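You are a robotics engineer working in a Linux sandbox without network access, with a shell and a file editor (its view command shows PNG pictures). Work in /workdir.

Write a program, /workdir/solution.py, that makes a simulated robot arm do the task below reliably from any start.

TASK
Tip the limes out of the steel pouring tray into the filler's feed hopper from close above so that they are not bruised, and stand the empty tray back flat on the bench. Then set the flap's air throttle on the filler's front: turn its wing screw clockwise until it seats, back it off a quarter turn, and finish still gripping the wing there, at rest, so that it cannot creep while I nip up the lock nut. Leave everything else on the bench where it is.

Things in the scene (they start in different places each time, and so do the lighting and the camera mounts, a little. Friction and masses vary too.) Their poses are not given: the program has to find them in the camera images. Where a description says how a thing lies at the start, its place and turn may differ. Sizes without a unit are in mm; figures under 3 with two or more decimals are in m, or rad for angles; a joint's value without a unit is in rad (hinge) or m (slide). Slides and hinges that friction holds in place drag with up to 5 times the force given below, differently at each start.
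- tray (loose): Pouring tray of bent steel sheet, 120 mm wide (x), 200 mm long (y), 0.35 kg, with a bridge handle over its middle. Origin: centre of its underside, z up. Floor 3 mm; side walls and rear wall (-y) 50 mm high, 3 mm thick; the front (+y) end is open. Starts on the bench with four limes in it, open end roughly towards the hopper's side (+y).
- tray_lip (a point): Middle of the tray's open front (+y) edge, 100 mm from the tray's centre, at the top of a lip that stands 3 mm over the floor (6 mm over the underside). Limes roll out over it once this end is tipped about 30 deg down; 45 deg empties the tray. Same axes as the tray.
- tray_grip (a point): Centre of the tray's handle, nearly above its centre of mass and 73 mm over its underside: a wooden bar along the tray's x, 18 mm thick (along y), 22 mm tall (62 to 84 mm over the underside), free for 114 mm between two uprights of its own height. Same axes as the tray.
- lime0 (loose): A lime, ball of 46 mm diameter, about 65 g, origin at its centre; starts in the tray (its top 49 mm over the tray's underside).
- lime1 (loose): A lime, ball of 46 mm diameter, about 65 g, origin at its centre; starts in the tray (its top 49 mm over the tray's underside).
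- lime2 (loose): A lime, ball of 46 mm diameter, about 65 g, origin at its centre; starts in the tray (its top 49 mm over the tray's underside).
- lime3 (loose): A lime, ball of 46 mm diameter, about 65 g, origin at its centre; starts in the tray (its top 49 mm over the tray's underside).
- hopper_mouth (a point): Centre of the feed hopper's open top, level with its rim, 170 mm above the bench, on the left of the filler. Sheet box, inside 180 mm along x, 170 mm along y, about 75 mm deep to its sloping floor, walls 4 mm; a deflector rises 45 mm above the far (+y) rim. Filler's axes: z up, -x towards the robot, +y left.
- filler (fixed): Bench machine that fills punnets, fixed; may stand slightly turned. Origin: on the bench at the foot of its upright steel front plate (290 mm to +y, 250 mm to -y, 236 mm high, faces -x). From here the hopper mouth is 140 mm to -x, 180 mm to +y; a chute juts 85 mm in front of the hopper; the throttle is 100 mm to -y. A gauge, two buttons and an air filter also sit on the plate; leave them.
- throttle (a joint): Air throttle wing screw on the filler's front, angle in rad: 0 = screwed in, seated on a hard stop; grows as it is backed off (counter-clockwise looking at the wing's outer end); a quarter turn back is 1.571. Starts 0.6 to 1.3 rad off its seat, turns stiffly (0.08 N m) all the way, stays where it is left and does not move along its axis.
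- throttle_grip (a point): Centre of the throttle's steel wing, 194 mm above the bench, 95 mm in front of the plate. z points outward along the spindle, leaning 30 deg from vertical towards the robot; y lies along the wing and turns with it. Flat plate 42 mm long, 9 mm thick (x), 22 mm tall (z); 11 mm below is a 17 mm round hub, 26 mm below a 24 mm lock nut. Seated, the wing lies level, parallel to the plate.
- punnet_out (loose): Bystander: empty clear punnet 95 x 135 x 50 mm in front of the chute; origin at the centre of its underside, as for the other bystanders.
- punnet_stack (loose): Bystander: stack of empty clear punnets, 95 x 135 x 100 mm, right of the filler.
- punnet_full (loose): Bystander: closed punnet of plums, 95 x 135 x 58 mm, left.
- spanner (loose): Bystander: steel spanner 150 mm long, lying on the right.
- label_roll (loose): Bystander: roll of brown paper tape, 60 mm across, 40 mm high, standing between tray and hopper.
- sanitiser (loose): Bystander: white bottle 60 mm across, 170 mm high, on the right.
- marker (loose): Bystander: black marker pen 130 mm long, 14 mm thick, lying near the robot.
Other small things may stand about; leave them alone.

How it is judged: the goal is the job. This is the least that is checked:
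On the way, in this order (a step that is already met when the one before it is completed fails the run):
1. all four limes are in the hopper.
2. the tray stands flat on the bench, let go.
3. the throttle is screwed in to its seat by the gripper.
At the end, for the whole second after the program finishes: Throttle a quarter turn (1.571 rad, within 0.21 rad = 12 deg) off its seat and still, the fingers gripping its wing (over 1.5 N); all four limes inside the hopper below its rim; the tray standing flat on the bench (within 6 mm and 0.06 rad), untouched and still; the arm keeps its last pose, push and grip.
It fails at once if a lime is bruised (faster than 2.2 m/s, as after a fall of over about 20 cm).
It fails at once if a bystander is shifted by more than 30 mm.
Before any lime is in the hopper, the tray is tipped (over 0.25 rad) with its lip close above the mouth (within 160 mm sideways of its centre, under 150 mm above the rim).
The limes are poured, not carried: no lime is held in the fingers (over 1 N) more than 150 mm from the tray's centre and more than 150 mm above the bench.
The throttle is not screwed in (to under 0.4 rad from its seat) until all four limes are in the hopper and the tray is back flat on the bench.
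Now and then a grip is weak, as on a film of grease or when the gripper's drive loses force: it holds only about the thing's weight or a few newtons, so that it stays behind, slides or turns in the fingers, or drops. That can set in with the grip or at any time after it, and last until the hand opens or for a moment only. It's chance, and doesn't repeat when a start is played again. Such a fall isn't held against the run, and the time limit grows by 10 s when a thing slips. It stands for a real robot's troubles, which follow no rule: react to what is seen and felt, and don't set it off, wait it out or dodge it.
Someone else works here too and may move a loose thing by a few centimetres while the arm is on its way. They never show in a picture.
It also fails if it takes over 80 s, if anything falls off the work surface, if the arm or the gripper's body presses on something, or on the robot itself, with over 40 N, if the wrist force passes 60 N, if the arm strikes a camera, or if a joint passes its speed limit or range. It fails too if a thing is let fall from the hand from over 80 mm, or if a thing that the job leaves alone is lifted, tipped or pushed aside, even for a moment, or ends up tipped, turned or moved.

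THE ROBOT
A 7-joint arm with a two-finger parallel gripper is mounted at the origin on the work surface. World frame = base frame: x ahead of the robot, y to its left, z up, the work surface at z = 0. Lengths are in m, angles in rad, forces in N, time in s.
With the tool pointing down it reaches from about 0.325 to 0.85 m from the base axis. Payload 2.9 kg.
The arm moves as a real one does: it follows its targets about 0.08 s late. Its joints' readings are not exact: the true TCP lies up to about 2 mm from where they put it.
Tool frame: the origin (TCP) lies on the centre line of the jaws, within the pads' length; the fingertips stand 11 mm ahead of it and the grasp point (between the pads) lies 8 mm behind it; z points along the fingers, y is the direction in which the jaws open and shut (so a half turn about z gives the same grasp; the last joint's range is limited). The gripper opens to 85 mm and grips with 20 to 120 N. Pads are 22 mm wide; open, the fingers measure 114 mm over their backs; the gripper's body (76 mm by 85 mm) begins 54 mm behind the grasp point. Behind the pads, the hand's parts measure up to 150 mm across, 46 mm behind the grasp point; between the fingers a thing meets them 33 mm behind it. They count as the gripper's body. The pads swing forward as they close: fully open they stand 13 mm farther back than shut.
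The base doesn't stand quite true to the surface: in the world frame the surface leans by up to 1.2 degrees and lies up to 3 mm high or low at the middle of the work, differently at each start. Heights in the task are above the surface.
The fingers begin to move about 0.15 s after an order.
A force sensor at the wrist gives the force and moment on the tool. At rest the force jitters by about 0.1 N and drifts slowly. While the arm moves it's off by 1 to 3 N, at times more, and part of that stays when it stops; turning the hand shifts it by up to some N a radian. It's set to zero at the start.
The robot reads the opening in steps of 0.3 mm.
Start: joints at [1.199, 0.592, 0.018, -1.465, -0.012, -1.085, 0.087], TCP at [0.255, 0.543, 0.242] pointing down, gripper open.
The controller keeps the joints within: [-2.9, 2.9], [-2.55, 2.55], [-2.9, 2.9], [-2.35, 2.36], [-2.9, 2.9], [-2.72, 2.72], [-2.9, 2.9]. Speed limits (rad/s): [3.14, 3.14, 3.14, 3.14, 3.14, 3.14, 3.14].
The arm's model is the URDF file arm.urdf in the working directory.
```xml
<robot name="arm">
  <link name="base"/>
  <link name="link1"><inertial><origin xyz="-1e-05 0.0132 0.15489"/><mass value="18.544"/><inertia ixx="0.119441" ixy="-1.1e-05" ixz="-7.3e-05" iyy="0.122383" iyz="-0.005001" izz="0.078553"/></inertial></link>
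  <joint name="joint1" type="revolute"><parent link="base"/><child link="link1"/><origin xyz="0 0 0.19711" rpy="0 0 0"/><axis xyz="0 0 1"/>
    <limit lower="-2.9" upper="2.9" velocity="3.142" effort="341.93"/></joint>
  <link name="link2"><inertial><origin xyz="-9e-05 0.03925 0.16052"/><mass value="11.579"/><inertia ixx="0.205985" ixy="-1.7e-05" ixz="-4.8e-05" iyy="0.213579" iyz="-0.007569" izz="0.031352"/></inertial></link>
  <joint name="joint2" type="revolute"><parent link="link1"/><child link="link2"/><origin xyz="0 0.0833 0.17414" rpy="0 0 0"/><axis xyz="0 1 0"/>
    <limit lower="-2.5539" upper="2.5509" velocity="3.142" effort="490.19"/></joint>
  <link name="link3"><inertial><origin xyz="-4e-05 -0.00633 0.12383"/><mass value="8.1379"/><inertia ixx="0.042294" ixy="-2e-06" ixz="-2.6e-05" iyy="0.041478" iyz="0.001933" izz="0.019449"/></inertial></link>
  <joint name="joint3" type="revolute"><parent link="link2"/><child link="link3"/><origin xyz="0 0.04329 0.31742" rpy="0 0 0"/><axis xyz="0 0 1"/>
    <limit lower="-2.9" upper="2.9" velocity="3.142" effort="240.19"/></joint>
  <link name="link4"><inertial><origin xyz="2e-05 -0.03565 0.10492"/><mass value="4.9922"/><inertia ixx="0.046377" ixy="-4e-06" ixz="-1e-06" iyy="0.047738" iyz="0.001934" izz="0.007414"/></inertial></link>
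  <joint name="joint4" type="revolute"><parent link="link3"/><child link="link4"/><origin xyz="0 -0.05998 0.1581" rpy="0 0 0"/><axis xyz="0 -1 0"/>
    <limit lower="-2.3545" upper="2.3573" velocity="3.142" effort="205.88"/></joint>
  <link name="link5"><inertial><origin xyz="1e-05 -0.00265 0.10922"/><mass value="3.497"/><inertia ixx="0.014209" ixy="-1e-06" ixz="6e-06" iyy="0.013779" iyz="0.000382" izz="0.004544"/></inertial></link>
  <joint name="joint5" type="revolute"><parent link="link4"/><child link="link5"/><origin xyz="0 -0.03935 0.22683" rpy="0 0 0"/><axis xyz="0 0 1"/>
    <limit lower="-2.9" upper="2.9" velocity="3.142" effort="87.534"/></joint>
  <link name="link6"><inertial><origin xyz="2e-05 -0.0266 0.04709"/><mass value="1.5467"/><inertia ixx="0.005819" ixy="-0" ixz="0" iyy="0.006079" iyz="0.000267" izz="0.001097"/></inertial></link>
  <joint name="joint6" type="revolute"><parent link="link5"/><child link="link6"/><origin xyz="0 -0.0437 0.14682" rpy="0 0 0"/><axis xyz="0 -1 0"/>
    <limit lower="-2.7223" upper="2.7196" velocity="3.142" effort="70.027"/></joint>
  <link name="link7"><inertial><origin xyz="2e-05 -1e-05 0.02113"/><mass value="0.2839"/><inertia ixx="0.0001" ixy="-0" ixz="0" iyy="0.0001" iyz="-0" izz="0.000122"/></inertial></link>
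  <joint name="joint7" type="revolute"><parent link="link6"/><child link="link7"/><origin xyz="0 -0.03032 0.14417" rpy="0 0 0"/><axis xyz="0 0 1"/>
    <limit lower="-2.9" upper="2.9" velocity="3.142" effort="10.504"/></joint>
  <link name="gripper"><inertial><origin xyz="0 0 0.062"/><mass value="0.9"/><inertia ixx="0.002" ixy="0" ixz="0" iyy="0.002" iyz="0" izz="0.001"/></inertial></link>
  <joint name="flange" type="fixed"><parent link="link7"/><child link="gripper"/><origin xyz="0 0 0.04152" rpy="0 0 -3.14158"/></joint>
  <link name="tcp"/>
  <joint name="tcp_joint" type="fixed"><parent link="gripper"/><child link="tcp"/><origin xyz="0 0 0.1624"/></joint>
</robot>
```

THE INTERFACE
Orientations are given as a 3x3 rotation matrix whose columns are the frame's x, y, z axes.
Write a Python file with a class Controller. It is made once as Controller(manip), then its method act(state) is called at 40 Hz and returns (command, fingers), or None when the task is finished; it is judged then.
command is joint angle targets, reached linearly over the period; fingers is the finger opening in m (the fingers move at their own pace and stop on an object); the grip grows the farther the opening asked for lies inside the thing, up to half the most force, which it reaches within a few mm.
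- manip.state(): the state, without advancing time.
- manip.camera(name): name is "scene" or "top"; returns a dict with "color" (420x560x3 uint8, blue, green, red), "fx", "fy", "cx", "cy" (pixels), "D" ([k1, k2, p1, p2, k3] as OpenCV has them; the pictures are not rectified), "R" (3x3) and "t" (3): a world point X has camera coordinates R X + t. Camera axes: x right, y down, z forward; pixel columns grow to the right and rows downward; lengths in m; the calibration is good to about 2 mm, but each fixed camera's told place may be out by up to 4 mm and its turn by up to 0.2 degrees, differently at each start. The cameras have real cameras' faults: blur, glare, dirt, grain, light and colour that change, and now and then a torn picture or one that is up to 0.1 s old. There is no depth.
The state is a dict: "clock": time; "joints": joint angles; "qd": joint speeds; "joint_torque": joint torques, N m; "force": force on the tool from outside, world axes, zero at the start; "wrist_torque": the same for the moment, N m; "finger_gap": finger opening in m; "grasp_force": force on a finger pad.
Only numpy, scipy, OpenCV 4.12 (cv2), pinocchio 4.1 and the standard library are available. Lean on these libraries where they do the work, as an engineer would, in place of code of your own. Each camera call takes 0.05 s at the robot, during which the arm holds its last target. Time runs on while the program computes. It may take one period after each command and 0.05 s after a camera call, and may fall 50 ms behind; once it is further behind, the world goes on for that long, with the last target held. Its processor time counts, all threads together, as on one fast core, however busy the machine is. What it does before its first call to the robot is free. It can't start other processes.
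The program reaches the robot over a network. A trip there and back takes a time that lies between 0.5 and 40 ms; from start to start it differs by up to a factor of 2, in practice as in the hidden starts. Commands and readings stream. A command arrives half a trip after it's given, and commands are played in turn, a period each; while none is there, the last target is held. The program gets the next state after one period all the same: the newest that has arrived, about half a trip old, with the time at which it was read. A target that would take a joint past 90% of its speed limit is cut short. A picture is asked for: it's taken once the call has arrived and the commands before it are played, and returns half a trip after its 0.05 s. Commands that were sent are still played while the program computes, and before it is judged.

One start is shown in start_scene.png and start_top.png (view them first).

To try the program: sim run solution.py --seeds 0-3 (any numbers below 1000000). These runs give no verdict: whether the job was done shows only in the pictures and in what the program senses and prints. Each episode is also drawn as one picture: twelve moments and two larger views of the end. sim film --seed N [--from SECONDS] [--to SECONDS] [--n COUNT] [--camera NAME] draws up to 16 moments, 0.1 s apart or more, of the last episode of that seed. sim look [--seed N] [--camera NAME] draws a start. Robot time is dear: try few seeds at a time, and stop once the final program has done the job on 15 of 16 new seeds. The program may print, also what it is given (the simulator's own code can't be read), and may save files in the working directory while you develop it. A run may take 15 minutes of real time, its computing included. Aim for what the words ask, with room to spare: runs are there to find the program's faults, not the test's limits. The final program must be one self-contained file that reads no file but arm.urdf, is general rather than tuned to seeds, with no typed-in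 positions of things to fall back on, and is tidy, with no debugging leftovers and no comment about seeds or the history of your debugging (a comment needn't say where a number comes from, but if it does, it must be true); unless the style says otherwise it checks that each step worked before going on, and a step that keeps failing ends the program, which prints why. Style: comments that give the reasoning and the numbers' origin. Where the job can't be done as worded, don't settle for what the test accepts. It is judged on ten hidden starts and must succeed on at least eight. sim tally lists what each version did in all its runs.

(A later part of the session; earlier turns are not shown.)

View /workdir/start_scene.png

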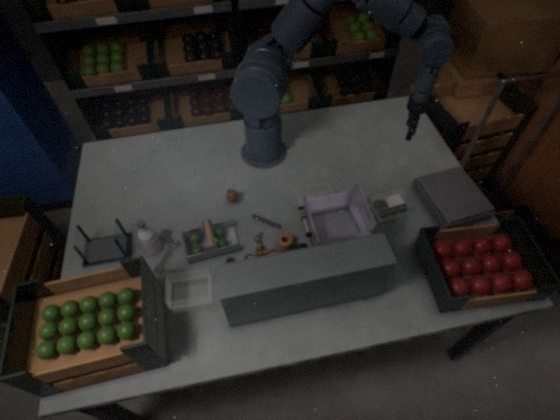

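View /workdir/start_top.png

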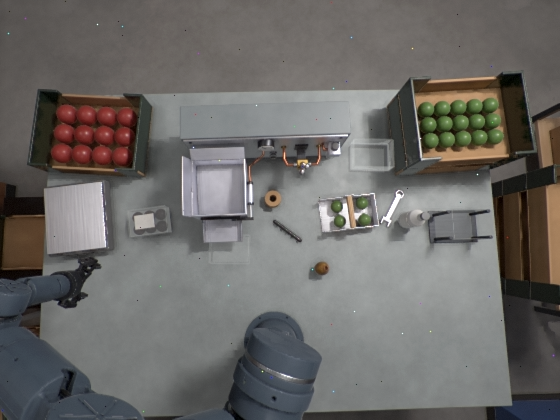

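```bash
cd /workdir && md5sum solution.py && sim tally | tail -40; ls -lt | head -50; ls -lt logs | head -30; sim --help
```

```bash
cd /workdir && cat solution.py | sed -n 1,470p
```

```bash
cd /workdir && cat solution.py | sed -n 470,960p
```

```text
3d1b5480530fb6da6e40f091e1de63ed  solution.py
versions 1-3: 18 runs
version 4, trial.py: 6 runs, on seeds 0-1,4,7-8,18; peak wrist force 19 N, highest fall 80 mm, largest shift of a thing to be left alone 0 mm
version 5, fa.py: 1 runs, on seeds 9; peak wrist force 23 N, highest fall 77 mm, largest shift of a thing to be left alone 0 mm
version 6, fb.py: 1 runs, on seeds 10; peak wrist force 22 N, highest fall 78 mm, largest shift of a thing to be left alone 0 mm
version 7, fc.py: 2 runs, on seeds 3,19; peak wrist force 15 N, highest fall 0 mm, largest shift of a thing to be left alone 0 mm
version 8, fd.py: 1 runs, on seeds 12; peak wrist force 16 N, highest fall 80 mm, largest shift of a thing to be left alone 0 mm
version 9, fc.py: 1 runs, on seeds 27; peak wrist force 13 N, highest fall 8 mm, largest shift of a thing to be left alone 0 mm
version 10, fc.py: 1 runs, on seeds 19; peak wrist force 45 N, highest fall 8 mm, largest shift of a thing to be left alone 22 mm
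version 11, fc.py: 1 runs, on seeds 19; peak wrist force 38 N, highest fall 23 mm, largest shift of a thing to be left alone 6 mm
version 12, fc.py: 1 runs, on seeds 19; peak wrist force 16 N, highest fall 64 mm, largest shift of a thing to be left alone 11 mm
version 13, solution.py: 8 runs, on seeds 100-107; peak wrist force 24 N, highest fall 86 mm, largest shift of a thing to be left alone 0 mm
version 14, trial.py: 3 runs, on seeds 102-103,107; peak wrist force 24 N, highest fall 86 mm, largest shift of a thing to be left alone 0 mm
version 15, solution.py as it stands: 18 runs, on seeds 103-104,200-215; peak wrist force 24 N, highest fall 85 mm, largest shift of a thing to be left alone 4 mm
total 928
drwxr-xr-x 2 agent agent   4096 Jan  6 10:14 pics
drwxr-xr-x 2 agent agent   4096 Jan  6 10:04 dev
-rw-r--r-- 1 agent agent  45030 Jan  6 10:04 trial.py
-rw-r--r-- 1 agent agent  43948 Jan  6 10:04 solution.py
drwxr-xr-x 2 agent agent   4096 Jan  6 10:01 logs
-rw-r--r-- 1 agent agent  46012 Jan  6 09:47 fc.py
-rw-r--r-- 1 agent agent  45071 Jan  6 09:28 fd.py
-rw-r--r-- 1 agent agent  45080 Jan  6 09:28 fb.py
-rw-r--r-- 1 agent agent  45078 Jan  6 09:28 fa.py
drwxr-xr-x 2 agent agent   4096 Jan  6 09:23 old
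drwxr-xr-x 2 agent agent   4096 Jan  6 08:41 data
-rw-r--r-- 1 agent agent    565 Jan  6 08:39 cap.py
-rw-r--r-- 1 agent agent   3506 Jan  1  1970 arm.urdf
-rw-r--r-- 1 agent agent 354324 Jan  1  1970 start_scene.png
-rw-r--r-- 1 agent agent 277562 Jan  1  1970 start_top.png
total 29028
-rw-r--r-- 1 agent agent 10762586 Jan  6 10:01 229564_29462.pkl
-rw-r--r-- 1 agent agent  8581706 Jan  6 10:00 229564_29464.pkl
-rw-r--r-- 1 agent agent 10374511 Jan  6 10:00 229564_29467.pkl
usage: sim [-h] {run,look,film,tally} ...

positional arguments:
  {run,look,film,tally}

options:
  -h, --help            show this help message and exit
```

```text
"""Pour the limes into the filler's hopper, stand the tray back, and set the air throttle.

The top camera finds the filler and the tray by matching models of their edges and colours.
That is good to 5 or 10 mm, so heights and the throttle's axis are then taken by touch.
Units: m, rad, N, s. Dimensions come from the task description unless a comment says otherwise.
"""
import cv2
import numpy as np
import pinocchio as pin
from scipy.ndimage import convolve1d, gaussian_filter1d, maximum_filter1d
from scipy.spatial.distance import cdist
from scipy.spatial.transform import Rotation, Slerp

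DT = 0.025
UP = np.array([0.0, 0.0, 1.0])


class Failed(Exception):
    """The job cannot go on; the message says why."""


class Setback(Exception):
    """A step did not work this time and may be tried again."""


# ---------------------------------------------------------------- poses (4x4 matrices)

def shift(x=0.0, y=0.0, z=0.0):
    pose = np.eye(4)
    pose[:3, 3] = x, y, z
    return pose


def turn(axis, angle):
    pose = np.eye(4)
    pose[:3, :3] = pin.exp3(angle * np.eye(3)["xyz".index(axis)])
    return pose


def planar(x, y, yaw, z=0.0):
    return shift(x, y, z) @ turn("z", yaw)


def yaw_of(pose):
    return np.arctan2(pose[1, 0], pose[0, 0])


def distance(a, b):
    return np.linalg.norm(a[:3, 3] - b[:3, 3])


def apply(pose, points):
    return np.asarray(points) @ pose[:3, :3].T + pose[:3, 3]


inv = np.linalg.inv


def along(corners, step):
    """Points spaced along a polyline, and the line's direction at each."""
    points, tangents = [], []
    for a, b in zip(np.array(corners[:-1], float), np.array(corners[1:], float)):
        length = np.linalg.norm(b - a)
        n = max(1, round(length / step))
        points += [a + (b - a) * (i + 0.5) / n for i in range(n)]
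        tangents += [(b - a) / length] * n
    return np.array(points), np.array(tangents)


# ---------------------------------------------------------------- vision

class View:
    """An undistorted picture, reduced to maps that hardly depend on the lighting."""

    def __init__(self, shots):
        cam = shots[0]
        self.K = np.array([[cam["fx"], 0, cam["cx"]], [0, cam["fy"], cam["cy"]], [0, 0, 1]])
        self.R, self.t = np.array(cam["R"]), np.array(cam["t"])
        self.eye = -self.R.T @ self.t
        # The median over the shots removes grain and the odd torn picture.
        image = np.median([s["color"] for s in shots], axis=0).astype(np.float32)
        image = cv2.undistort(image, self.K, np.array(cam["D"]))
        # Most of the picture's middle is grey bench, which gives the white balance, and its
        # darkest parts show how much veiling glare there is to take off.
        h, w = image.shape[:2]
        middle = image[h // 4:3 * h // 4, w // 4:3 * w // 4].reshape(-1, 3)[::7] + 1
        lit = middle[middle.max(1) < 250]
        image /= np.median(lit / lit.mean(1, keepdims=True), axis=0)
        veil = 0.6 * np.percentile(middle.mean(1), 0.3)
        self.image = np.maximum(image - veil, 0) + 0.12 * (np.median(middle) - veil) + 1

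    def maps(self, blur):
        """Channels: edge direction as (cos, sin) of twice its angle, wood or copper, lime green."""
        image = cv2.GaussianBlur(self.image, (0, 0), blur)
        total = image.sum(2)
        gx, gy = (cv2.Sobel(np.log(total), -1, *d) / 8 for d in ((1, 0), (0, 1)))
        # Smoothing the products lets a thin bright rim count as one edge along its middle.
        xx, yy, xy = (cv2.GaussianBlur(p, (0, 0), 0.8) for p in (gx * gx, gy * gy, gx * gy))
        norm = xx + yy + (0.025 / blur) ** 2
        b, g, r = cv2.split(image)
        # Overexposed wood turns yellow, so `warm` reaches a little past red = green. Limes are
        # yellow-green, which tells them from steel under a blue-green light.
        warm = np.clip(np.minimum((r - b) / 2, r - g + 0.3 * (r - b)) / total / 0.07, 0, None)
        green = np.clip(np.minimum(g - r, (g - b) / 2 - (g - r) / 4) / total / 0.04, 0, None)
        return cv2.merge([(xx - yy) / norm, 2 * xy / norm, np.tanh(warm), np.tanh(green)])

    def homogeneous(self, points):
        return (np.asarray(points) @ self.R.T + self.t) @ self.K.T

    def pixels(self, points):
        p = self.homogeneous(points)
        return p[..., :2] / p[..., 2:]

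    def sample(self, maps, points, offsets):
        """The maps at every point (columns) moved by every world offset (rows)."""
        p = self.homogeneous(points).T.astype(np.float32)
        d = (self.K @ self.R @ offsets.T).astype(np.float32)
        u, v, w = (p[i][None] + d[i][:, None] for i in range(3))
        return cv2.remap(maps, u / w, v / w, cv2.INTER_LINEAR)


class Model:
    """A thing's look: polylines that show as edges, and weighted ones that show a colour."""

    WARM, GREEN = 2, 3

    def __init__(self, edges, colours):
        self.edges, self.colours = edges, colours

    def scores(self, view, maps, step, offsets, attitude):
        """Match at each offset, for the thing turned by the 3x3 attitude."""
        points, tangents = (np.vstack(part) @ attitude.T
                            for part in zip(*(along(line, step) for line in self.edges)))
        centre = offsets.mean(0)
        d = view.pixels(points + centre + 0.01 * tangents) - view.pixels(points + centre)
        twice = 2 * np.arctan2(d[:, 1], d[:, 0])
        points, weights = [points], [np.zeros((len(points), 4))]
        weights[0][:, :2] = -np.c_[np.cos(twice), np.sin(twice)] / len(twice)
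        for line, channel, weight in self.colours:
            points.append(along(line, step / 2)[0] @ attitude.T)
            weights.append(np.zeros((len(points[-1]), 4)))
            weights[-1][:, channel] = weight / len(points[-1])
        seen = view.sample(maps, np.vstack(points), offsets)
        return seen.reshape(len(offsets), -1) @ np.vstack(weights).ravel().astype(np.float32)

    def find(self, view, guess, reach, swing, yaw_step):
        """Best upright pose within reach (x, y) and swing (yaw) of a guess, and its score.

        Three grid searches, each four times as fine as the one before.
        """
        x, y, z = guess[:3, 3]
        yaw, cell = yaw_of(guess), 0.007
        for blur, step in ((1.6, 0.03), (1.0, 0.008), (0.8, 0.005)):
            maps = view.maps(blur)
            nx, ny, nyaw = (int(np.ceil(r)) for r in (reach[0] / cell, reach[1] / cell, swing / yaw_step))
            grid = np.mgrid[-nx:nx + 1, -ny:ny + 1, 0:1].reshape(3, -1).T * cell + (x, y, z)
            yaws = yaw + yaw_step * np.arange(-nyaw, nyaw + 1)
            score = np.array([self.scores(view, maps, step, grid, turn("z", a)[:3, :3]) for a in yaws])
            i, j = np.unravel_index(score.argmax(), score.shape)
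            yaw, (x, y, z) = yaws[i], grid[j]
            reach, swing, cell, yaw_step = (1.5 * cell,) * 2, 1.5 * yaw_step, cell / 4, yaw_step / 4
        return planar(x, y, yaw, z), score.max()


def bar(x, y, z):
    return [(-x, y, z), (x, y, z)]


# The housing's top and the copper pipes beside the throttle were measured in the pictures.
FILLER = Model(
    edges=[[(0.003, -0.246, 0.24), (0.003, 0.29, 0.24), (0.115, 0.29, 0.24), (0.115, -0.246, 0.24),
            (0.003, -0.246, 0.24)],
           [(-0.05, 0.091, 0.17), (-0.234, 0.091, 0.17)], [(-0.234, 0.091, 0.17), (-0.234, 0.267, 0.17)]],
    colours=[([(-0.063, -0.1 + s * 0.032, 0.139), (-0.063, -0.1 + s * 0.052, 0.139),
               (-0.045, -0.1 + s * 0.06, 0.15), (-0.005, -0.1 + s * 0.06, 0.15)], Model.WARM, 0.5)
             for s in (-1, 1)])

# A warm bar with nothing warm beside or beyond it, between the tray's three walls.
TRAY = Model(
    edges=[[(0.0585, 0.1, 0.05), (0.0585, -0.0985, 0.05), (-0.0585, -0.0985, 0.05), (-0.0585, 0.1, 0.05)],
           bar(0.055, 0.1, 0.005), bar(0.055, -0.009, 0.08), bar(0.055, 0.009, 0.08)],
    colours=[(bar(0.055, y, 0.08), Model.WARM, weight) for y, weight in
             ((-0.007, 0.35), (0, 0.1), (0.007, 0.35), (-0.016, -0.4), (0.016, -0.4))]
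    + [([(s * x, -0.003, 0.08), (s * x, 0.003, 0.08)], Model.WARM, weight)
       for s in (-1, 1) for x, weight in ((0.046, 0.1), (0.052, 0.15), (0.063, -0.15), (0.069, -0.1))])

# Where to search, as (middle, reach, swing, yaw step): the bench in front of the robot, for a
# filler that faces it and a tray that opens roughly to +y.
FILLER_SEARCH = (shift(0.65, 0), (0.25, 0.35), 0.25, 0.025)
TRAY_SEARCH = (shift(0.47, -0.13), (0.27, 0.37), 1.0, 0.1)
CELL = 0.003    # of a plan view; about one pixel
# Least greenness of a lime. In the hopper's glare it is pale; in the open it is much greener
# than a tinted reflection, which reaches about 0.3.
PALE, VIVID = 0.22, 0.5


def plan_view(view, image, height):
    """A grid of world points over the bench at this height, and the image's values at them."""
    grid = np.mgrid[0.0:1.0:CELL, -0.7:0.7:CELL, height:height + 0.5][..., 0].transpose(1, 2, 0)
    return grid, cv2.remap(image, view.pixels(grid).astype(np.float32), None, cv2.INTER_LINEAR)


def find_clutter(view, spot):
    """Points on dark or coloured things within 90 mm of a spot, other than the lime lying there."""
    grid, seen = plan_view(view, np.dstack([view.image.sum(2), view.maps(0.8)[..., 2:].max(2)]), 0.023)
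    away = np.linalg.norm(grid[..., :2] - spot[:2], axis=-1)
    ring = (away > 0.03) & (away < 0.09)
    return grid[ring & ((seen[..., 0] < 0.6 * np.median(seen[ring, 0])) | (seen[..., 1] > 0.45))]


def find_limes(view, height, allowed, faintest):
    """Centres of the limes whose middles lie at this height, where allowed(points) holds."""
    n = round(0.023 / CELL)     # a lime's radius
    grid, green = plan_view(view, view.maps(0.8)[..., Model.GREEN], height)
    inside = allowed(grid)
    # Glare pales a lime, so each spot is compared with the greenest one near it.
    peak = cv2.dilate(cv2.GaussianBlur(green, (0, 0), 2), np.ones((2 * n + 1, 2 * n + 1)))
    green = (green > np.maximum(0.45 * peak, faintest)).astype(np.float32)
    disc = (np.hypot(*np.mgrid[-n:n + 1, -n:n + 1]) < 0.85 * n).astype(np.float32)
    # Limes that touch make one blob, so take one disc at a time, from the outline inwards.
    crowd = cv2.GaussianBlur(green, (0, 0), n)
    limes = []
    while True:
        cover = cv2.filter2D(green, -1, disc / disc.sum()) * inside
        if cover.max() < 0.43:      # a wall may hide half of a lime
            return limes
        i, j = np.unravel_index(np.where(cover < 0.43, -1, cover - 0.6 * crowd).argmax(), cover.shape)
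        limes.append(grid[i, j])
        cv2.circle(green, (int(j), int(i)), n, 0, -1)


def within(pose, half_x, half_y):
    """A test for points that lie over a rectangle centred on the pose."""
    return lambda points: (np.abs(apply(inv(pose), points)[..., :2]) < (half_x, half_y)).all(-1)


# ---------------------------------------------------------------- paths and clearance

def blend(waypoints, speed, spin, ease=0.4):
    """Poses, one per period, through the waypoints, with starts, stops and corners eased."""
    points = np.array([w[:3, 3] for w in waypoints])
    turns = Rotation.from_matrix([w[:3, :3] for w in waypoints])
    spans = np.maximum(np.linalg.norm(np.diff(points, axis=0), axis=1) / speed,
                       (turns[1:] * turns[:-1].inv()).magnitude() / spin)
    knots = np.r_[0, np.cumsum(spans + 1e-4)]
    t = np.clip(np.arange(-ease / 2, knots[-1] + ease / 2 + DT, DT), 0, knots[-1])
    quats = Slerp(knots, turns)(t).as_quat()
    quats[1:] *= np.cumprod(np.sign((quats[1:] * quats[:-1]).sum(1)))[:, None]
    track = np.c_[quats, np.array([np.interp(t, knots, p) for p in points.T]).T]
    window = np.hanning(2 * round(ease / DT / 2) + 1)
    track = convolve1d(track, window / window.sum(), axis=0, mode="nearest")
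    poses = np.tile(np.eye(4), (len(t), 1, 1))
    poses[:, :3, :3], poses[:, :3, 3] = Rotation.from_quat(track[:, :4]).as_matrix(), track[:, 4:]
    return poses


# Boxes round the filler's parts (x, y, z ranges in its frame). Sizes that the description
# leaves out were estimated from the two cameras' pictures.
FILLER_BOXES = np.array([
    [(0.0, 0.12), (-0.25, 0.29), (0.0, 0.24)],          # housing
    [(-0.245, 0.0), (0.065, 0.31), (0.0, 0.17)],        # hopper with its flap cylinder
    [(-0.32, -0.234), (0.11, 0.25), (0.0, 0.14)],       # chute
    [(-0.05, 0.0), (0.09, 0.27), (0.0, 0.215)],         # hopper's back sheet
    [(-0.234, -0.04), (0.265, 0.31), (0.0, 0.215)],     # deflector
    [(-0.04, 0.0), (-0.035, 0.09), (0.06, 0.23)],       # gauge and buttons
    [(-0.085, 0.0), (-0.125, -0.075), (0.115, 0.175)],  # throttle body
    [(-0.068, 0.0), (-0.165, -0.035), (0.13, 0.16)],    # its pipes
    [(-0.118, -0.07), (-0.122, -0.078), (0.15, 0.215)],  # wing
    [(-0.05, 0.0), (-0.22, -0.175), (0.1, 0.215)],      # air filter
])
# Balls (x, y, z, radius) that fill the half-open hand and the wrist, in the tool frame.
HAND_BALLS = np.array([(0, y, z, r) for y, z, r in (
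    (-0.025, -0.015, 0.02), (0.025, -0.015, 0.02), (-0.04, -0.055, 0.025), (0.04, -0.055, 0.025),
    (0, -0.095, 0.05), (0, -0.13, 0.05), (0, -0.17, 0.05), (0, -0.21, 0.055), (0, -0.25, 0.06))])
# Points on the tray's outline and handle.
TRAY_BALLS = np.pad(np.vstack(
    [along([(0.06, 0.1, z), (0.06, -0.1, z), (-0.06, -0.1, z), (-0.06, 0.1, z), (0.06, 0.1, z)], 0.015)[0]
     for z in (0.0, 0.05)] + [along(bar(0.065, 0, 0.084), 0.015)[0]]), ((0, 0), (0, 1)))


def clearance(filler, poses, balls):
    """Least distance between the filler's parts and the balls, carried through the poses."""
    points = np.array([apply(inv(filler) @ pose, balls[:, :3]) for pose in poses])[:, :, None]
    outside = np.maximum(FILLER_BOXES[..., 0] - points, points - FILLER_BOXES[..., 1])
    gaps = np.linalg.norm(np.maximum(outside, 0), axis=-1) + np.minimum(outside.max(-1), 0)
    return (gaps.min(-1) - balls[:, 3]).min()


class Kinematics:
    """Joint 3 sets where the elbow stands; the other six joints give the tool's pose."""

    LIMITS = np.array([2.9, 2.55, 2.9, 2.35, 2.9, 2.72, 2.9]) - 0.03

    def __init__(self):
        self.model = pin.buildModelFromUrdf("arm.urdf")
        self.data = self.model.createData()
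        self.tcp = self.model.getFrameId("tcp")

    def pose(self, q):
        pin.framesForwardKinematics(self.model, self.data, q)
        return self.data.oMf[self.tcp].homogeneous.copy()

    def solve(self, goal, q, elbow):
        q = q.copy()
        q[2] = elbow
        for _ in range(30):
            now = self.pose(q)
            error = np.r_[goal[:3, 3] - now[:3, 3], pin.log3(goal[:3, :3] @ now[:3, :3].T)]
            if np.abs(error).max() < 1e-5:
                break
            J = pin.computeFrameJacobian(self.model, self.data, q, self.tcp, pin.LOCAL_WORLD_ALIGNED)
            J[:, 2] = 0
            q += J.T @ np.linalg.solve(J @ J.T + 1e-5 * np.eye(6), error)
        if np.abs(error).max() > 1e-3 or (np.abs(q) > self.LIMITS).any():
            raise Failed(f"the arm cannot reach {goal[:3, 3].round(3)} in the pose needed")
        return q

    def follow(self, q, poses, elbow):
        """Joint angles along the poses, while the elbow swings smoothly to its new place."""
        share = (1 - np.cos(np.linspace(0, np.pi, len(poses)))) / 2
        path = [q]
        for pose, angle in zip(poses, q[2] + share * (elbow - q[2])):
            path.append(self.solve(pose, path[-1], angle))
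        return np.array(path[1:])

    def comfort(self, q, poses, elbow):
        """How far the path stays from a stretched or folded elbow and from a straight wrist."""
        try:
            start = self.follow(q, blend([self.pose(q), poses[0]], 1, 3), elbow)[-1]
            path = np.abs(self.follow(start, poses, elbow))
        except Failed:
            return -np.inf
        return min(path[:, 3].min() - 0.3, 2.35 - path[:, 3].max(), path[:, 5].min() - 0.15)


# ---------------------------------------------------------------- geometry of the job

DOWN = turn("x", np.pi)     # tool pointing down, jaws along y
TIPS = 0.011                # fingertips ahead of the TCP
HANDLE_TOP = 0.084
GRIP_HEIGHT = 0.055         # of the fingertips: 7 mm past the bar, 6 mm above the limes
LIP = shift(0, 0.1, 0.006)
MOUTH = shift(-0.14, 0.18, 0.17)
BACK_TILT = 0.12            # keeps the limes against the rear wall on the way
POUR_TILT = 0.9             # 45 deg empties the tray; 6 deg more for margin
# The seated wing. By touch it lies on average about 5 mm beyond where the filler's match puts it.
WING = shift(-0.095 + 0.005, -0.1, 0.194) @ turn("y", -np.pi / 6)
WING_TOP = 0.011
WING_DEPTH = -0.006         # fingertips 5 mm above the hub, with 17 mm of the wing in the pads
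LOOK_ELBOWS = (1.0, 0.7, 0.4, 0.0, -0.5)    # swung to the right, the elbow does not hide the tray
WING_ELBOW = -1.2           # swung to the left, the wrist stays bent and the elbow off its limit


def at_handle(height, stance):
    """Tool pose in the tray's frame, with the lowest edge of the shut fingertips at this height.

    The stance is a lean and a slide along the bar, both towards the robot. The lean is about the
    jaws' axis, which leaves the pads (11 mm to each side) flat on the bar. The hand moves along
    its own axis, through the bar's middle height.
    """
    lean, slide = stance
    back = (height - 0.073 + 0.011 * np.sin(lean)) / np.cos(lean)
    return shift(-slide, 0, 0.073) @ turn("y", -lean) @ shift(z=back + TIPS) @ DOWN


def at_wing(angle, out):
    """Tool pose in the seated wing's frame, with the fingertips `out` above the wing's centre."""
    return shift(z=out + TIPS) @ turn("z", angle - np.pi / 2) @ DOWN


def over_hopper(filler, tilt, x, y, height):
    """Tray pose, tipped by `tilt`, with the lip at x, y and a height from the mouth's centre."""
    return filler @ MOUTH @ shift(x, y, height) @ turn("x", -tilt) @ inv(LIP)


def pour_path(filler):
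    """The tray tips about its lip, over the near half of the mouth, so the limes have room to land.

    As the underside swings clear of the rim and the wing, the lip sinks and draws back. A lime
    leaves at under 1 m/s and falls about 0.1 m, so it should land at about 1.7 m/s.
    """
    tilts = np.linspace(-BACK_TILT, POUR_TILT, 9)
    ys = np.interp(tilts, (0.1, 0.4), (-0.028, -0.052))
    heights = np.interp(tilts, (-BACK_TILT, 0, 0.4), (0.045, 0.036, 0.018))
    return np.array([over_hopper(filler, tilt, -0.003, y, h) for tilt, y, h in zip(tilts, ys, heights)])


def choose_stance(filler, *trays):
    """The mildest stance that keeps the hand 20 mm off the filler at the handle, else the best.

    Pouring swings the wrist outwards, so some lean is always kept, for reach. Sliding comes
    last, as the tray then hangs off centre.
    """
    def room(stance):
        poses = [shift(z=lift) @ tray @ at_handle(height, stance) for tray in trays
                 for lift, height in ((0, GRIP_HEIGHT), (0.04, GRIP_HEIGHT), (0, 0.1), (0, 0.14))]
        return min(0.02, clearance(filler, poses, HAND_BALLS))
    return max([(0.15, 0), (0.25, 0), (0.33, 0), (0.4, 0), (0.4, 0.013), (0.4, 0.025)], key=room)


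def plan_carry(filler, tray, hold):
    """Tool poses that take the tray, held at `hold`, from the bench to the hopper's mouth.

    Waypoints: 0 standing, 1 just clear, 2 backed out, 3 lifted, 4 drawn back, 5 and 6 past the
    wing on the robot's side, 7 at the mouth.
    """
    tipped = tray @ shift(z=0.073) @ turn("x", BACK_TILT) @ shift(z=-0.073)
    ending = [over_hopper(filler, -BACK_TILT, -0.068, y, 0.045) for y in (-0.16, -0.045)]

    def route(back, lift, draw):
        def moved(out, height):
            return shift(*filler[:3, :3] @ (-back - out, -back / 2, height))
        return np.array([tray, shift(z=0.01) @ tray, moved(0, 0.013) @ tray,
                         moved(0, lift) @ (tipped if lift > 0.08 else tray),
                         moved(draw, max(lift, 0.09)) @ tipped, *ending, pour_path(filler)[0]])

    def room(option):
        poses = blend(route(*option)[2:6], 0.6, 4.0, 0.1)
        return min(clearance(filler, poses, TRAY_BALLS), clearance(filler, poses @ hold, HAND_BALLS))

    # Best: straight up past the low things, and off. Next: draw back from the filler above the
    # bottle's 170 mm. Under an overhang: draw back above the roll's 40 mm, or, last of all, back
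    # out just clear of the bench, slantwise, away from the roll in front of the lip.
    draws = (0.04, 0.08, 0.11)
    options = ([(0, 0.12, 0)] + [(0, lift, draw) for lift in (0.2, 0.09, 0.052) for draw in draws]
               + [(0.04, lift, draw) for lift in (0.09, 0.052) for draw in draws])
    rooms = []
    for option in options:
        rooms.append(room(option))
        if rooms[-1] >= (0.014 if option[2] else 0.02):
            break
    if max(rooms) < -0.003:
        raise Failed("there is no clear way between the tray and the hopper")
    return route(*options[int(np.argmax(rooms))]) @ hold


def look_pose(filler, tray):
    """Fingertips 50 mm over the handle, the hand slanted to -y, out of the top camera's way."""
    pose = shift(y=-0.015) @ tray @ at_handle(HANDLE_TOP + 0.05, (0, 0))
    pose[:3, :3] = (turn("x", 0.5) @ tray @ at_handle(0, choose_stance(filler, tray)))[:3, :3]
    return pose


# ---------------------------------------------------------------- the robot

class Robot:
    """Basic actions. Each is a generator that yields once per control period."""

    def __init__(self, manip):
        self.manip = manip
        self.kin = Kinematics()
        self.state = self.q = None
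        self.fingers = 0.0

    def say(self, text):
        print(f"{self.state['clock']:5.1f} s  {text}")

    @property
    def target(self):
        return self.kin.pose(self.q)

    @property
    def actual(self):
        return self.kin.pose(np.array(self.state["joints"]))

    @property
    def gap(self):
        return self.state["finger_gap"]

    @property
```

```text
    @property
    def firm(self):
        """A sound grip reads about 60 N, a weak one a few N."""
        return self.state["grasp_force"] > 25

    def step_to(self, pose):
        self.q = self.kin.solve(pose, self.q, self.q[2])

    def wait(self, seconds):
        for _ in range(round(seconds / DT)):
            yield

    def set_fingers(self, opening):
        """Move the fingers and wait until they have stopped."""
        self.fingers = opening
        yield from self.wait(0.25)
        for _ in range(12):
            before = self.gap
            yield from self.wait(0.1)
            if abs(self.gap - before) < 0.0005:
                break

    def tare(self):
        """Force and moment at rest: the sensor's offset changes with every move."""
        yield from self.wait(0.2)
        readings = []
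        for _ in range(4):
            yield
            readings.append(np.r_[self.state["force"], self.state["wrist_torque"]])
        return np.mean(readings, axis=0)

    def move(self, waypoints, speed=0.3, spin=1.0, elbows=(), ease=0.4, watch=None, limit=20.0):
        """Go through the tool poses, ending with the first of the elbow angles that is in reach.

        Stops if the force grows by more than `limit`; `watch` may raise to stop it as well.
        """
        poses = blend([self.target, *waypoints], speed, spin, ease)
        for elbow in elbows:
            try:
                path = self.kin.follow(self.q, poses, elbow)
                break
            except Failed:
                continue
        else:
            path = self.kin.follow(self.q, poses, self.q[2])
        # Stretch the time wherever a joint would pass 2 rad/s.
        periods = np.maximum(np.abs(np.diff(path, axis=0)).max(1) / (2.0 * DT), 1)
        clock = np.r_[0, np.cumsum(gaussian_filter1d(maximum_filter1d(periods, 13), 3))]
        ticks = np.arange(0, clock[-1] + 1)
        allowed = limit + np.linalg.norm(self.state["force"])
        for self.q in np.array([np.interp(ticks, clock, joint) for joint in path.T]).T:
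            yield
            if np.linalg.norm(self.state["force"]) > allowed:
                self.q = np.array(self.state["joints"])
                raise Setback("the hand met something")
            if watch:
                watch()

    def travel(self, goal, elbows=()):
        """Cross above the filler (0.24 high), on a bow that keeps the elbow from folding up."""
        above = [shift(z=max(0, 0.3 - p[2, 3])) @ p for p in (self.target, goal)]
        line = blend(above, 1, 3, 0.1)
        middle = line[len(line) // 2]
        radius = np.linalg.norm(middle[:2, 3])
        middle[:2, 3] *= 1 + np.clip(0.48 - radius, 0, distance(*above) / 4) / radius
        yield from self.move([above[0], middle, above[1], goal], 0.45, 1.2, elbows, 0.5)

    def touch(self, direction, reach, speed=0.013, force=3.5):
        """Creep on until something is felt; gives the tool's pose there, or None."""
        zero = (yield from self.tare())[:3]
        start = self.target
        for gone in np.arange(0, reach, speed * DT):
            self.step_to(shift(*direction * gone) @ start)
            yield
            if (zero - self.state["force"]) @ direction > force:
                met = self.actual
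                self.step_to(met)
                return met
        return None

    def back_away(self, reach):
        """Withdraw along the fingers."""
        yield from self.move([self.target @ shift(z=-reach)], 0.12, ease=0.2)

    def look(self, shots=3):
        yield from self.wait(0.15)
        return View([self.manip.camera("top") for _ in range(shots)])


# ---------------------------------------------------------------- the job

class Controller(Robot):

    def __init__(self, manip):
        cv2.setNumThreads(1)
        super().__init__(manip)
        self.loaded = True      # the tray may hold limes
        self.standing = True    # the tray is known to stand flat on the bench
        self.tipped = False     # it has been tipped into the hopper
        self.spilt = False      # it has slipped with limes in it, which may have strayed
        self.job = self.run()

    def act(self, state):
        self.state = state
        if self.q is None:
            self.q = np.array(state["joints"], float)
        try:
            next(self.job)
        except StopIteration:
            return None
        except (Failed, Setback) as why:
            self.say(f"stopped: {why}")
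            return None
        return self.q.copy(), self.fingers

    def run(self):
        yield from self.survey()
        yield from self.empty_tray()
        self.say("the limes are poured and the tray is back on the bench")
        yield from self.set_throttle()

    # ------------------------------------------------------------ looking

    def survey(self):
        """Find everything from the start pose, in which the arm hides nothing."""
        self.aside = self.target
        for _ in range(3):
            view = yield from self.look(shots=5)
            self.filler, filler_score = FILLER.find(view, *FILLER_SEARCH)
            self.tray, self.tray_score = TRAY.find(view, *TRAY_SEARCH)
            # True matches score about 1.3, and still about 0.8 in a washed-out picture.
            if filler_score > 0.7 and self.tray_score > 0.55:
                break
        else:
            raise Failed("the filler and the tray cannot be made out")
        self.eye = view.eye
        self.home = self.tray      # the one place known to be clear for standing it back
        # Green things that are not in the tray now, such as the crate's limes, are not ours.
        self.others = find_limes(view, 0.023, lambda p: ~within(self.tray, 0.08, 0.12)(p), PALE)
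        self.say(f"filler at {self.filler[:2, 3].round(3)}, tray at {self.tray[:2, 3].round(3)}")

    def along_sight(self, pose, offset, axis=UP):
        """The pose moved along the camera's line of sight, by `offset` as measured on the axis."""
        ray = self.eye - pose[:3, 3]
        return shift(*ray * offset / (ray @ axis)) @ pose

    def count_poured(self, view):
        """Limes seen in the hopper, whose floor is 95 mm up."""
        return len(find_limes(view, 0.12, within(self.filler @ MOUTH, 0.09, 0.085), PALE))

    def look_closely(self):
        """With the hand over the handle, find the tray again: someone may have moved it."""
        for _ in range(3):
            view = yield from self.look()
            seen, score = TRAY.find(view, self.tray, (0.07, 0.07), 0.4, 0.1)
            if score < 0.5 * self.tray_score:
                break
            moved, self.tray = distance(seen, self.tray), seen
            if moved < 0.015:
                return view
            self.say(f"the tray is {1000 * moved:.0f} mm from where it was")
            yield from self.move([look_pose(self.filler, self.tray)], elbows=LOOK_ELBOWS)
        raise Setback("the tray is not seen under the hand")

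    def take_stock(self):
        """Stand aside, find the tray and the limes, and put strays back. True if all is done."""
        self.fingers = 0.0
        yield from self.travel(self.aside, (0.0,))
        view = yield from self.look()
        seen, score = TRAY.find(view, *TRAY_SEARCH)
        if score < 0.55 * self.tray_score:
            raise Failed("the tray is not to be seen upright on the bench")
        self.tray = self.along_sight(seen, self.home[2, 3])
        poured = self.count_poured(view)
        behind_hopper = within(self.along_sight(self.filler @ MOUTH, 0.023 - 0.17), 0.12, 0.12)
        limes = [p for p in find_limes(view, 0.023, lambda p: ~behind_hopper(p), VIVID)
                 if all(np.linalg.norm(p - other) > 0.05 for other in self.others)]
        in_tray = within(self.tray, 0.05, 0.1)
        held = [p for p in limes if in_tray(p)]
        strays = [p for p in limes if not in_tray(p)][:max(0, 4 - poured - len(held))]
        self.say(f"limes seen: {poured} in the hopper, {len(held)} in the tray, {len(strays)} astray")
        self.loaded = not self.tipped or (poured < 4 and bool(held or strays))
        self.spilt &= poured + len(held) + len(strays) < 4
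        # Unless some were spilt, a lime that is nowhere else is in the hopper, hidden by glare.
        if self.spilt and not self.loaded:
            raise Failed("not all the limes can be found")
        for lime in strays:
            yield from self.return_lime(lime, find_clutter(view, lime), held)
        return self.standing and not self.loaded

    # ------------------------------------------------------------ tray

    def empty_tray(self):
        for attempt in range(5):
            try:
                if attempt and (yield from self.take_stock()):
                    return
                self.fingers = 0.0
                yield from self.travel(look_pose(self.filler, self.tray), LOOK_ELBOWS)
                yield from self.look_closely()
                yield from self.handle_tray()
                view = yield from self.look_closely()
                if self.standing and self.count_poured(view) >= 4:
                    return
            except Setback as why:
                self.say(why)
                if self.fingers == 0 and self.gap > 0.012 and self.target[2, 3] > 0.11:
                    raise Failed("the load is caught on something, too high up to let it go")
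                yield from self.set_fingers(max(0.05, self.gap + 0.008))
                yield from self.back_away(0.06)
        raise Failed("the tray could not be emptied and stood back")

    def handle_tray(self):
        """Take the tray, pour if it holds limes, and stand it back where it came from."""
        stance = choose_stance(self.filler, self.tray, self.home)
        hold = at_handle(GRIP_HEIGHT, stance)
        yield from self.feel_handle(stance)
        if self.standing:
            self.home = self.tray
        elif abs(self.tray[2, 3] - self.home[2, 3]) < 0.003:
            self.standing = True    # its handle is at the height it had on the bench
        if self.loaded or not self.standing:
            out, back = (plan_carry(self.filler, place, hold) for place in (self.tray, self.home))
            yield from self.set_fingers(0.05)
            yield from self.move([out[0]], 0.05, ease=0.25, limit=9)
            yield from self.set_fingers(0.0)
            self.check_grip()
            self.standing = False
            yield from self.carry(out if self.loaded else out[:6])
            way = list(back[5:2:-1])
            if self.loaded:
                way = (yield from self.pour(hold)) + [back[6]] + way
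            self.standing = yield from self.set_down(way, back)
            self.tray = self.home
            yield from self.set_fingers(0.05)
            yield from self.move([self.tray @ at_handle(0.12, stance)], 0.15, ease=0.25)
        self.fingers = 0.0
        yield from self.move([look_pose(self.filler, self.tray)], elbows=LOOK_ELBOWS)

    def feel_handle(self, stance):
        """Touch the handle with the shut fingers: the bench may be several mm high or low."""
        hold = at_handle(GRIP_HEIGHT, stance)
        whole = blend([*plan_carry(self.filler, self.tray, hold), *(pour_path(self.filler) @ hold)], 1, 3, 0.1)
        elbow = max((0.4, 0.0, -0.4, -0.8, -1.2), key=lambda e: min(0.2, self.kin.comfort(self.q, whole, e)))
        above = 0.016 if self.standing else 0.04    # a fallen tray may lie on something
        yield from self.move([self.tray @ at_handle(HANDLE_TOP + above, stance)], 0.15, 0.8, (elbow,))
        met = yield from self.touch(self.target[:3, 2], above + 0.016)
        if met is None:
            raise Setback("the handle is not where it was seen")
        self.tray = self.along_sight(self.tray, (met - self.tray @ at_handle(HANDLE_TOP, stance))[2, 3])
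        yield from self.move([self.tray @ at_handle(HANDLE_TOP + 0.008, stance)], 0.1, ease=0.15)

    def check_held(self):
        if self.gap < 0.012:        # the bar is 18 mm thick
            self.spilt |= self.loaded
            raise Setback("the tray is not in the fingers")

    def check_grip(self):
        self.check_held()
        if self.gap > 0.021 or not self.firm:
            raise Setback("the grip on the tray is weak or askew")

    def carry(self, route):
        """Follow the route; if the grip weakens or the tray snags, take it back and set it down."""
        trail = []

        def watch():
            trail.append(self.target)
            self.check_grip()

        try:
            yield from self.move(route[1:], 0.25, 0.9, watch=watch)
        except Setback:
            self.spilt |= self.loaded
            self.check_held()
            self.standing = yield from self.set_down(trail[::-3], route)
            raise

    def pour(self, hold):
        """Tip the tray; gives the way back to level.

        At 0.9 rad/s it is tipped about 0.4 rad before the limes have rolled to the lip.
        """
        poses = list(pour_path(self.filler) @ hold)
        yield from self.move(poses, 0.3, 0.9, watch=self.check_held)
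        yield from self.wait(0.5)
        self.tipped, self.loaded = True, False
        return poses[::-1]

    def set_down(self, way, route):
        """Take the tray along the way and onto the route's start. True if it is felt to stand there."""
        # Slow for the last 35 mm: that is more than the tray can have slid down in the fingers.
        above = shift(z=0.022) @ route[2]
        way = [pose for pose in way if pose[2, 3] > above[2, 3]]
        if way:
            yield from self.move(way + [above], 0.3, 1.5, watch=self.check_held)
        try:
            yield from self.move([route[2], route[1]], 0.04, ease=0.2, watch=self.check_held, limit=9)
        except Setback:
            self.check_held()
            self.say("the tray touched down early")
            return False
        met = yield from self.touch(-UP, 0.022, force=4.5)
        self.check_held()
        return met is not None and abs(met[2, 3] - route[0][2, 3]) < 0.004

    def return_lime(self, lime, clutter, held):
        """Put a spilt lime back into the tray, keeping it low, to be poured with the others."""
        tray = apply(self.tray, TRAY_BALLS[:, :3])

        def room(pose):
            hand = cdist(apply(pose, HAND_BALLS[:, :3]), tray).min(1) - HAND_BALLS[:, 3]
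            return min(hand.min(), clearance(self.filler, [pose, shift(z=0.1) @ pose], HAND_BALLS))

        def finger_room(pose):
            tips = apply(pose, [(x, y, 0) for x in (-0.008, 0.008) for y in (-0.037, 0.037)])
            return cdist(tips, clutter).min(initial=0.025)

        centre = self.along_sight(shift(*lime), self.home[2, 3])
        yaws = sorted(np.arange(-6, 6) * np.pi / 12, key=abs)
        attitudes = [turn("z", yaw) for yaw in yaws] + [turn("y", -0.45)]
        pick = max((centre @ a @ DOWN for a in attitudes), key=lambda p: min(room(p), finger_room(p)))
        # Into a free corner, by preference at the rear, with the fingertips just above the walls.
        corners = [self.tray @ shift(x, y, 0.065) @ turn("z", -np.pi / 2) @ DOWN
                   for y in (-0.065, 0.055) for x in (-0.028, 0.028)]
        place = max(corners, key=lambda c: min([0.045] + [np.linalg.norm(c[:2, 3] - p[:2]) for p in held]))
        across = [shift(z=0.12 - pose[2, 3]) @ pose for pose in (pick, place)]     # over the handle
        if room(pick) < 0 or clearance(self.filler, blend(across + [place], 1, 4, 0.1), HAND_BALLS) < 0:
            raise Failed("a spilt lime lies where the hand cannot fetch it")

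        def check():
            if not 0.035 < self.gap < 0.052:
                raise Setback("the lime is not in the fingers")

        self.fingers = 0.064
        yield from self.travel(shift(z=0.045) @ pick, (0.0, -0.6, -1.2))
        yield from self.move([pick], 0.04, ease=0.2, limit=6)
        yield from self.set_fingers(0.043)
        yield from self.move(across + [shift(z=0.02) @ place], 0.3, 2.0, watch=check)
        yield from self.move([place], 0.04, ease=0.2, limit=6)
        yield from self.set_fingers(0.058)
        yield from self.back_away(0.04)
        held.append(place[:3, 3])

    # ------------------------------------------------------------ throttle

    def set_throttle(self):
        self.angle = 0.95       # the middle of its starting range; the closing pads square it up
        yield from self.find_wing()
        seat = None
        for _ in range(5):
            try:
                yield from self.grip_wing()
                if seat is None:
                    seat = yield from self.seat_wing()
                yield from self.back_off(seat)
                return
            except Setback as why:
                self.say(why)
                yield from self.set_fingers(0.04)
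                self.angle = max(self.angle, 0.1)
                yield from self.move([self.wing @ at_wing(self.angle, WING_DEPTH)], 0.05, ease=0.2)
        raise Failed("the throttle could not be set")

    def find_wing(self):
        """Feel for the wing's top, then put the open fingers on both sides of it."""
        seen = self.filler @ WING
        across = (seen @ turn("z", self.angle))[:3, 0]
        yield from self.travel(seen @ at_wing(self.angle, 0.06), (WING_ELBOW,))
        for aside in (0, 0.013, -0.013):
            self.wing = shift(*aside * across) @ seen
            try:
                self.fingers = 0.005    # as wide a feeler as the 9 mm wing cannot pass between
                yield from self.move([self.wing @ at_wing(self.angle, WING_TOP + 0.015)], 0.1, ease=0.25)
                met = yield from self.touch(-seen[:3, 2], 0.029)
                if met is None:
                    raise Setback("the wing is not where it was seen")
                out = (inv(self.wing) @ met)[2, 3] - TIPS - WING_TOP
                self.wing = self.along_sight(self.wing, out, seen[:3, 2])
                yield from self.move([self.wing @ at_wing(self.angle, WING_TOP + 0.007)], 0.1, ease=0.15)
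                yield from self.set_fingers(0.055)
                yield from self.move([self.wing @ at_wing(self.angle, WING_DEPTH)], 0.04, ease=0.25, limit=9)
                return
            except Setback as why:
                self.say(why)
                yield from self.back_away(0.035)
        raise Failed("the wing cannot be found")

    def comply(self):
        """One period at the wing, giving way to the force. Gives the moment about the spindle.

        The hand is never quite on the spindle's axis, so it has to drift as it turns. The arm
        yields about 4 N/mm and answers 0.15 s late, which 1.5 N per mm/s keeps stable. The target
        is also drawn to where the hand really is, or it would wind up against joint friction.
        """
        axes = self.wing[:3, :3]
        force = (self.state["force"] - self.zero[:3]) @ axes
        lag = (self.actual - self.target)[:3, 3] @ axes
        speed = force / (1500, 1500, 4000) + lag / 0.6
        self.wing = self.wing @ shift(*np.clip(speed, -0.012, 0.012) * DT)
        self.step_to(self.wing @ at_wing(self.angle, WING_DEPTH))
        yield
        if np.linalg.norm(force) > 42:
            raise Setback("the hand binds on the wing")
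        return (self.state["wrist_torque"] - self.zero[3:]) @ axes[:, 2]

    def check_wing(self):
        """A gap of just the wing's 9 mm shows that it lies square in the jaws and turns with them."""
        if self.gap < 0.005:
            raise Setback("the wing is not in the fingers")
        if self.gap > 0.0105 or not self.firm:
            raise Setback("the grip on the wing is weak or askew")

    def hand_angle(self):
        return yaw_of(inv(self.wing) @ self.actual) + np.pi / 2

    def grip_wing(self):
        """Close slowly, so that the hand can centre itself on the wing."""
        self.zero = yield from self.tare()
        for self.fingers in np.r_[np.arange(0.04, 0, -0.016 * DT), np.zeros(16)]:
            yield from self.comply()
        self.check_wing()

    def seat_wing(self):
        """Turn clockwise until the moment rises clear of the screw's drag; gives the seat's angle."""
        moments = []
        while self.angle > -0.25:
            # The seat is expected at 0, where the wing is parallel to the plate.
            self.angle -= (0.45 if self.angle > 0.15 else 0.15) * DT
            moment = yield from self.comply()
            self.check_wing()
            if self.angle > 0.15:
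                moments.append(moment)
                if moment > 1.2:
                    raise Setback("the screw jams before its seat")
                continue
            drag = np.median(moments[-20:]) if len(moments) >= 20 else 0.4      # 0.4 N m at most
            if moment > drag + 0.35:
                # Hand and screw wind up by about 0.04 rad per N m, as measured against the seat.
                seat = self.hand_angle() + 0.04 * moment
                self.say(f"seated at {seat:.3f} rad with {moment:.2f} N m, after a drag of {drag:.2f} N m")
                yield from self.wait(0.2)
                return seat
        raise Setback("no seat was felt")

    def back_off(self, seat):
        """Turn back a quarter, let the load on the wing die away, and come to rest gripping it."""
        goal = seat + np.pi / 2 + 0.01      # the drag's wind-up comes out again below
        while abs(goal - self.angle) > 1e-6:
            self.angle += np.clip(goal - self.angle, -0.45 * DT, 0.45 * DT)
            yield from self.comply()
            self.check_wing()
        for _ in range(round(1.2 / DT)):
            self.angle += 0.08 * DT * (yield from self.comply())
            self.check_wing()
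        yield from self.wait(0.4)
        self.check_wing()
        opened, grip = self.hand_angle() - seat, self.state["grasp_force"]
        if abs(opened - np.pi / 2) > 0.06:
            raise Setback(f"the wing stands at {opened:.2f} rad")
        self.say(f"done: throttle {opened:.3f} rad off its seat, gripped with {grip:.0f} N")
```

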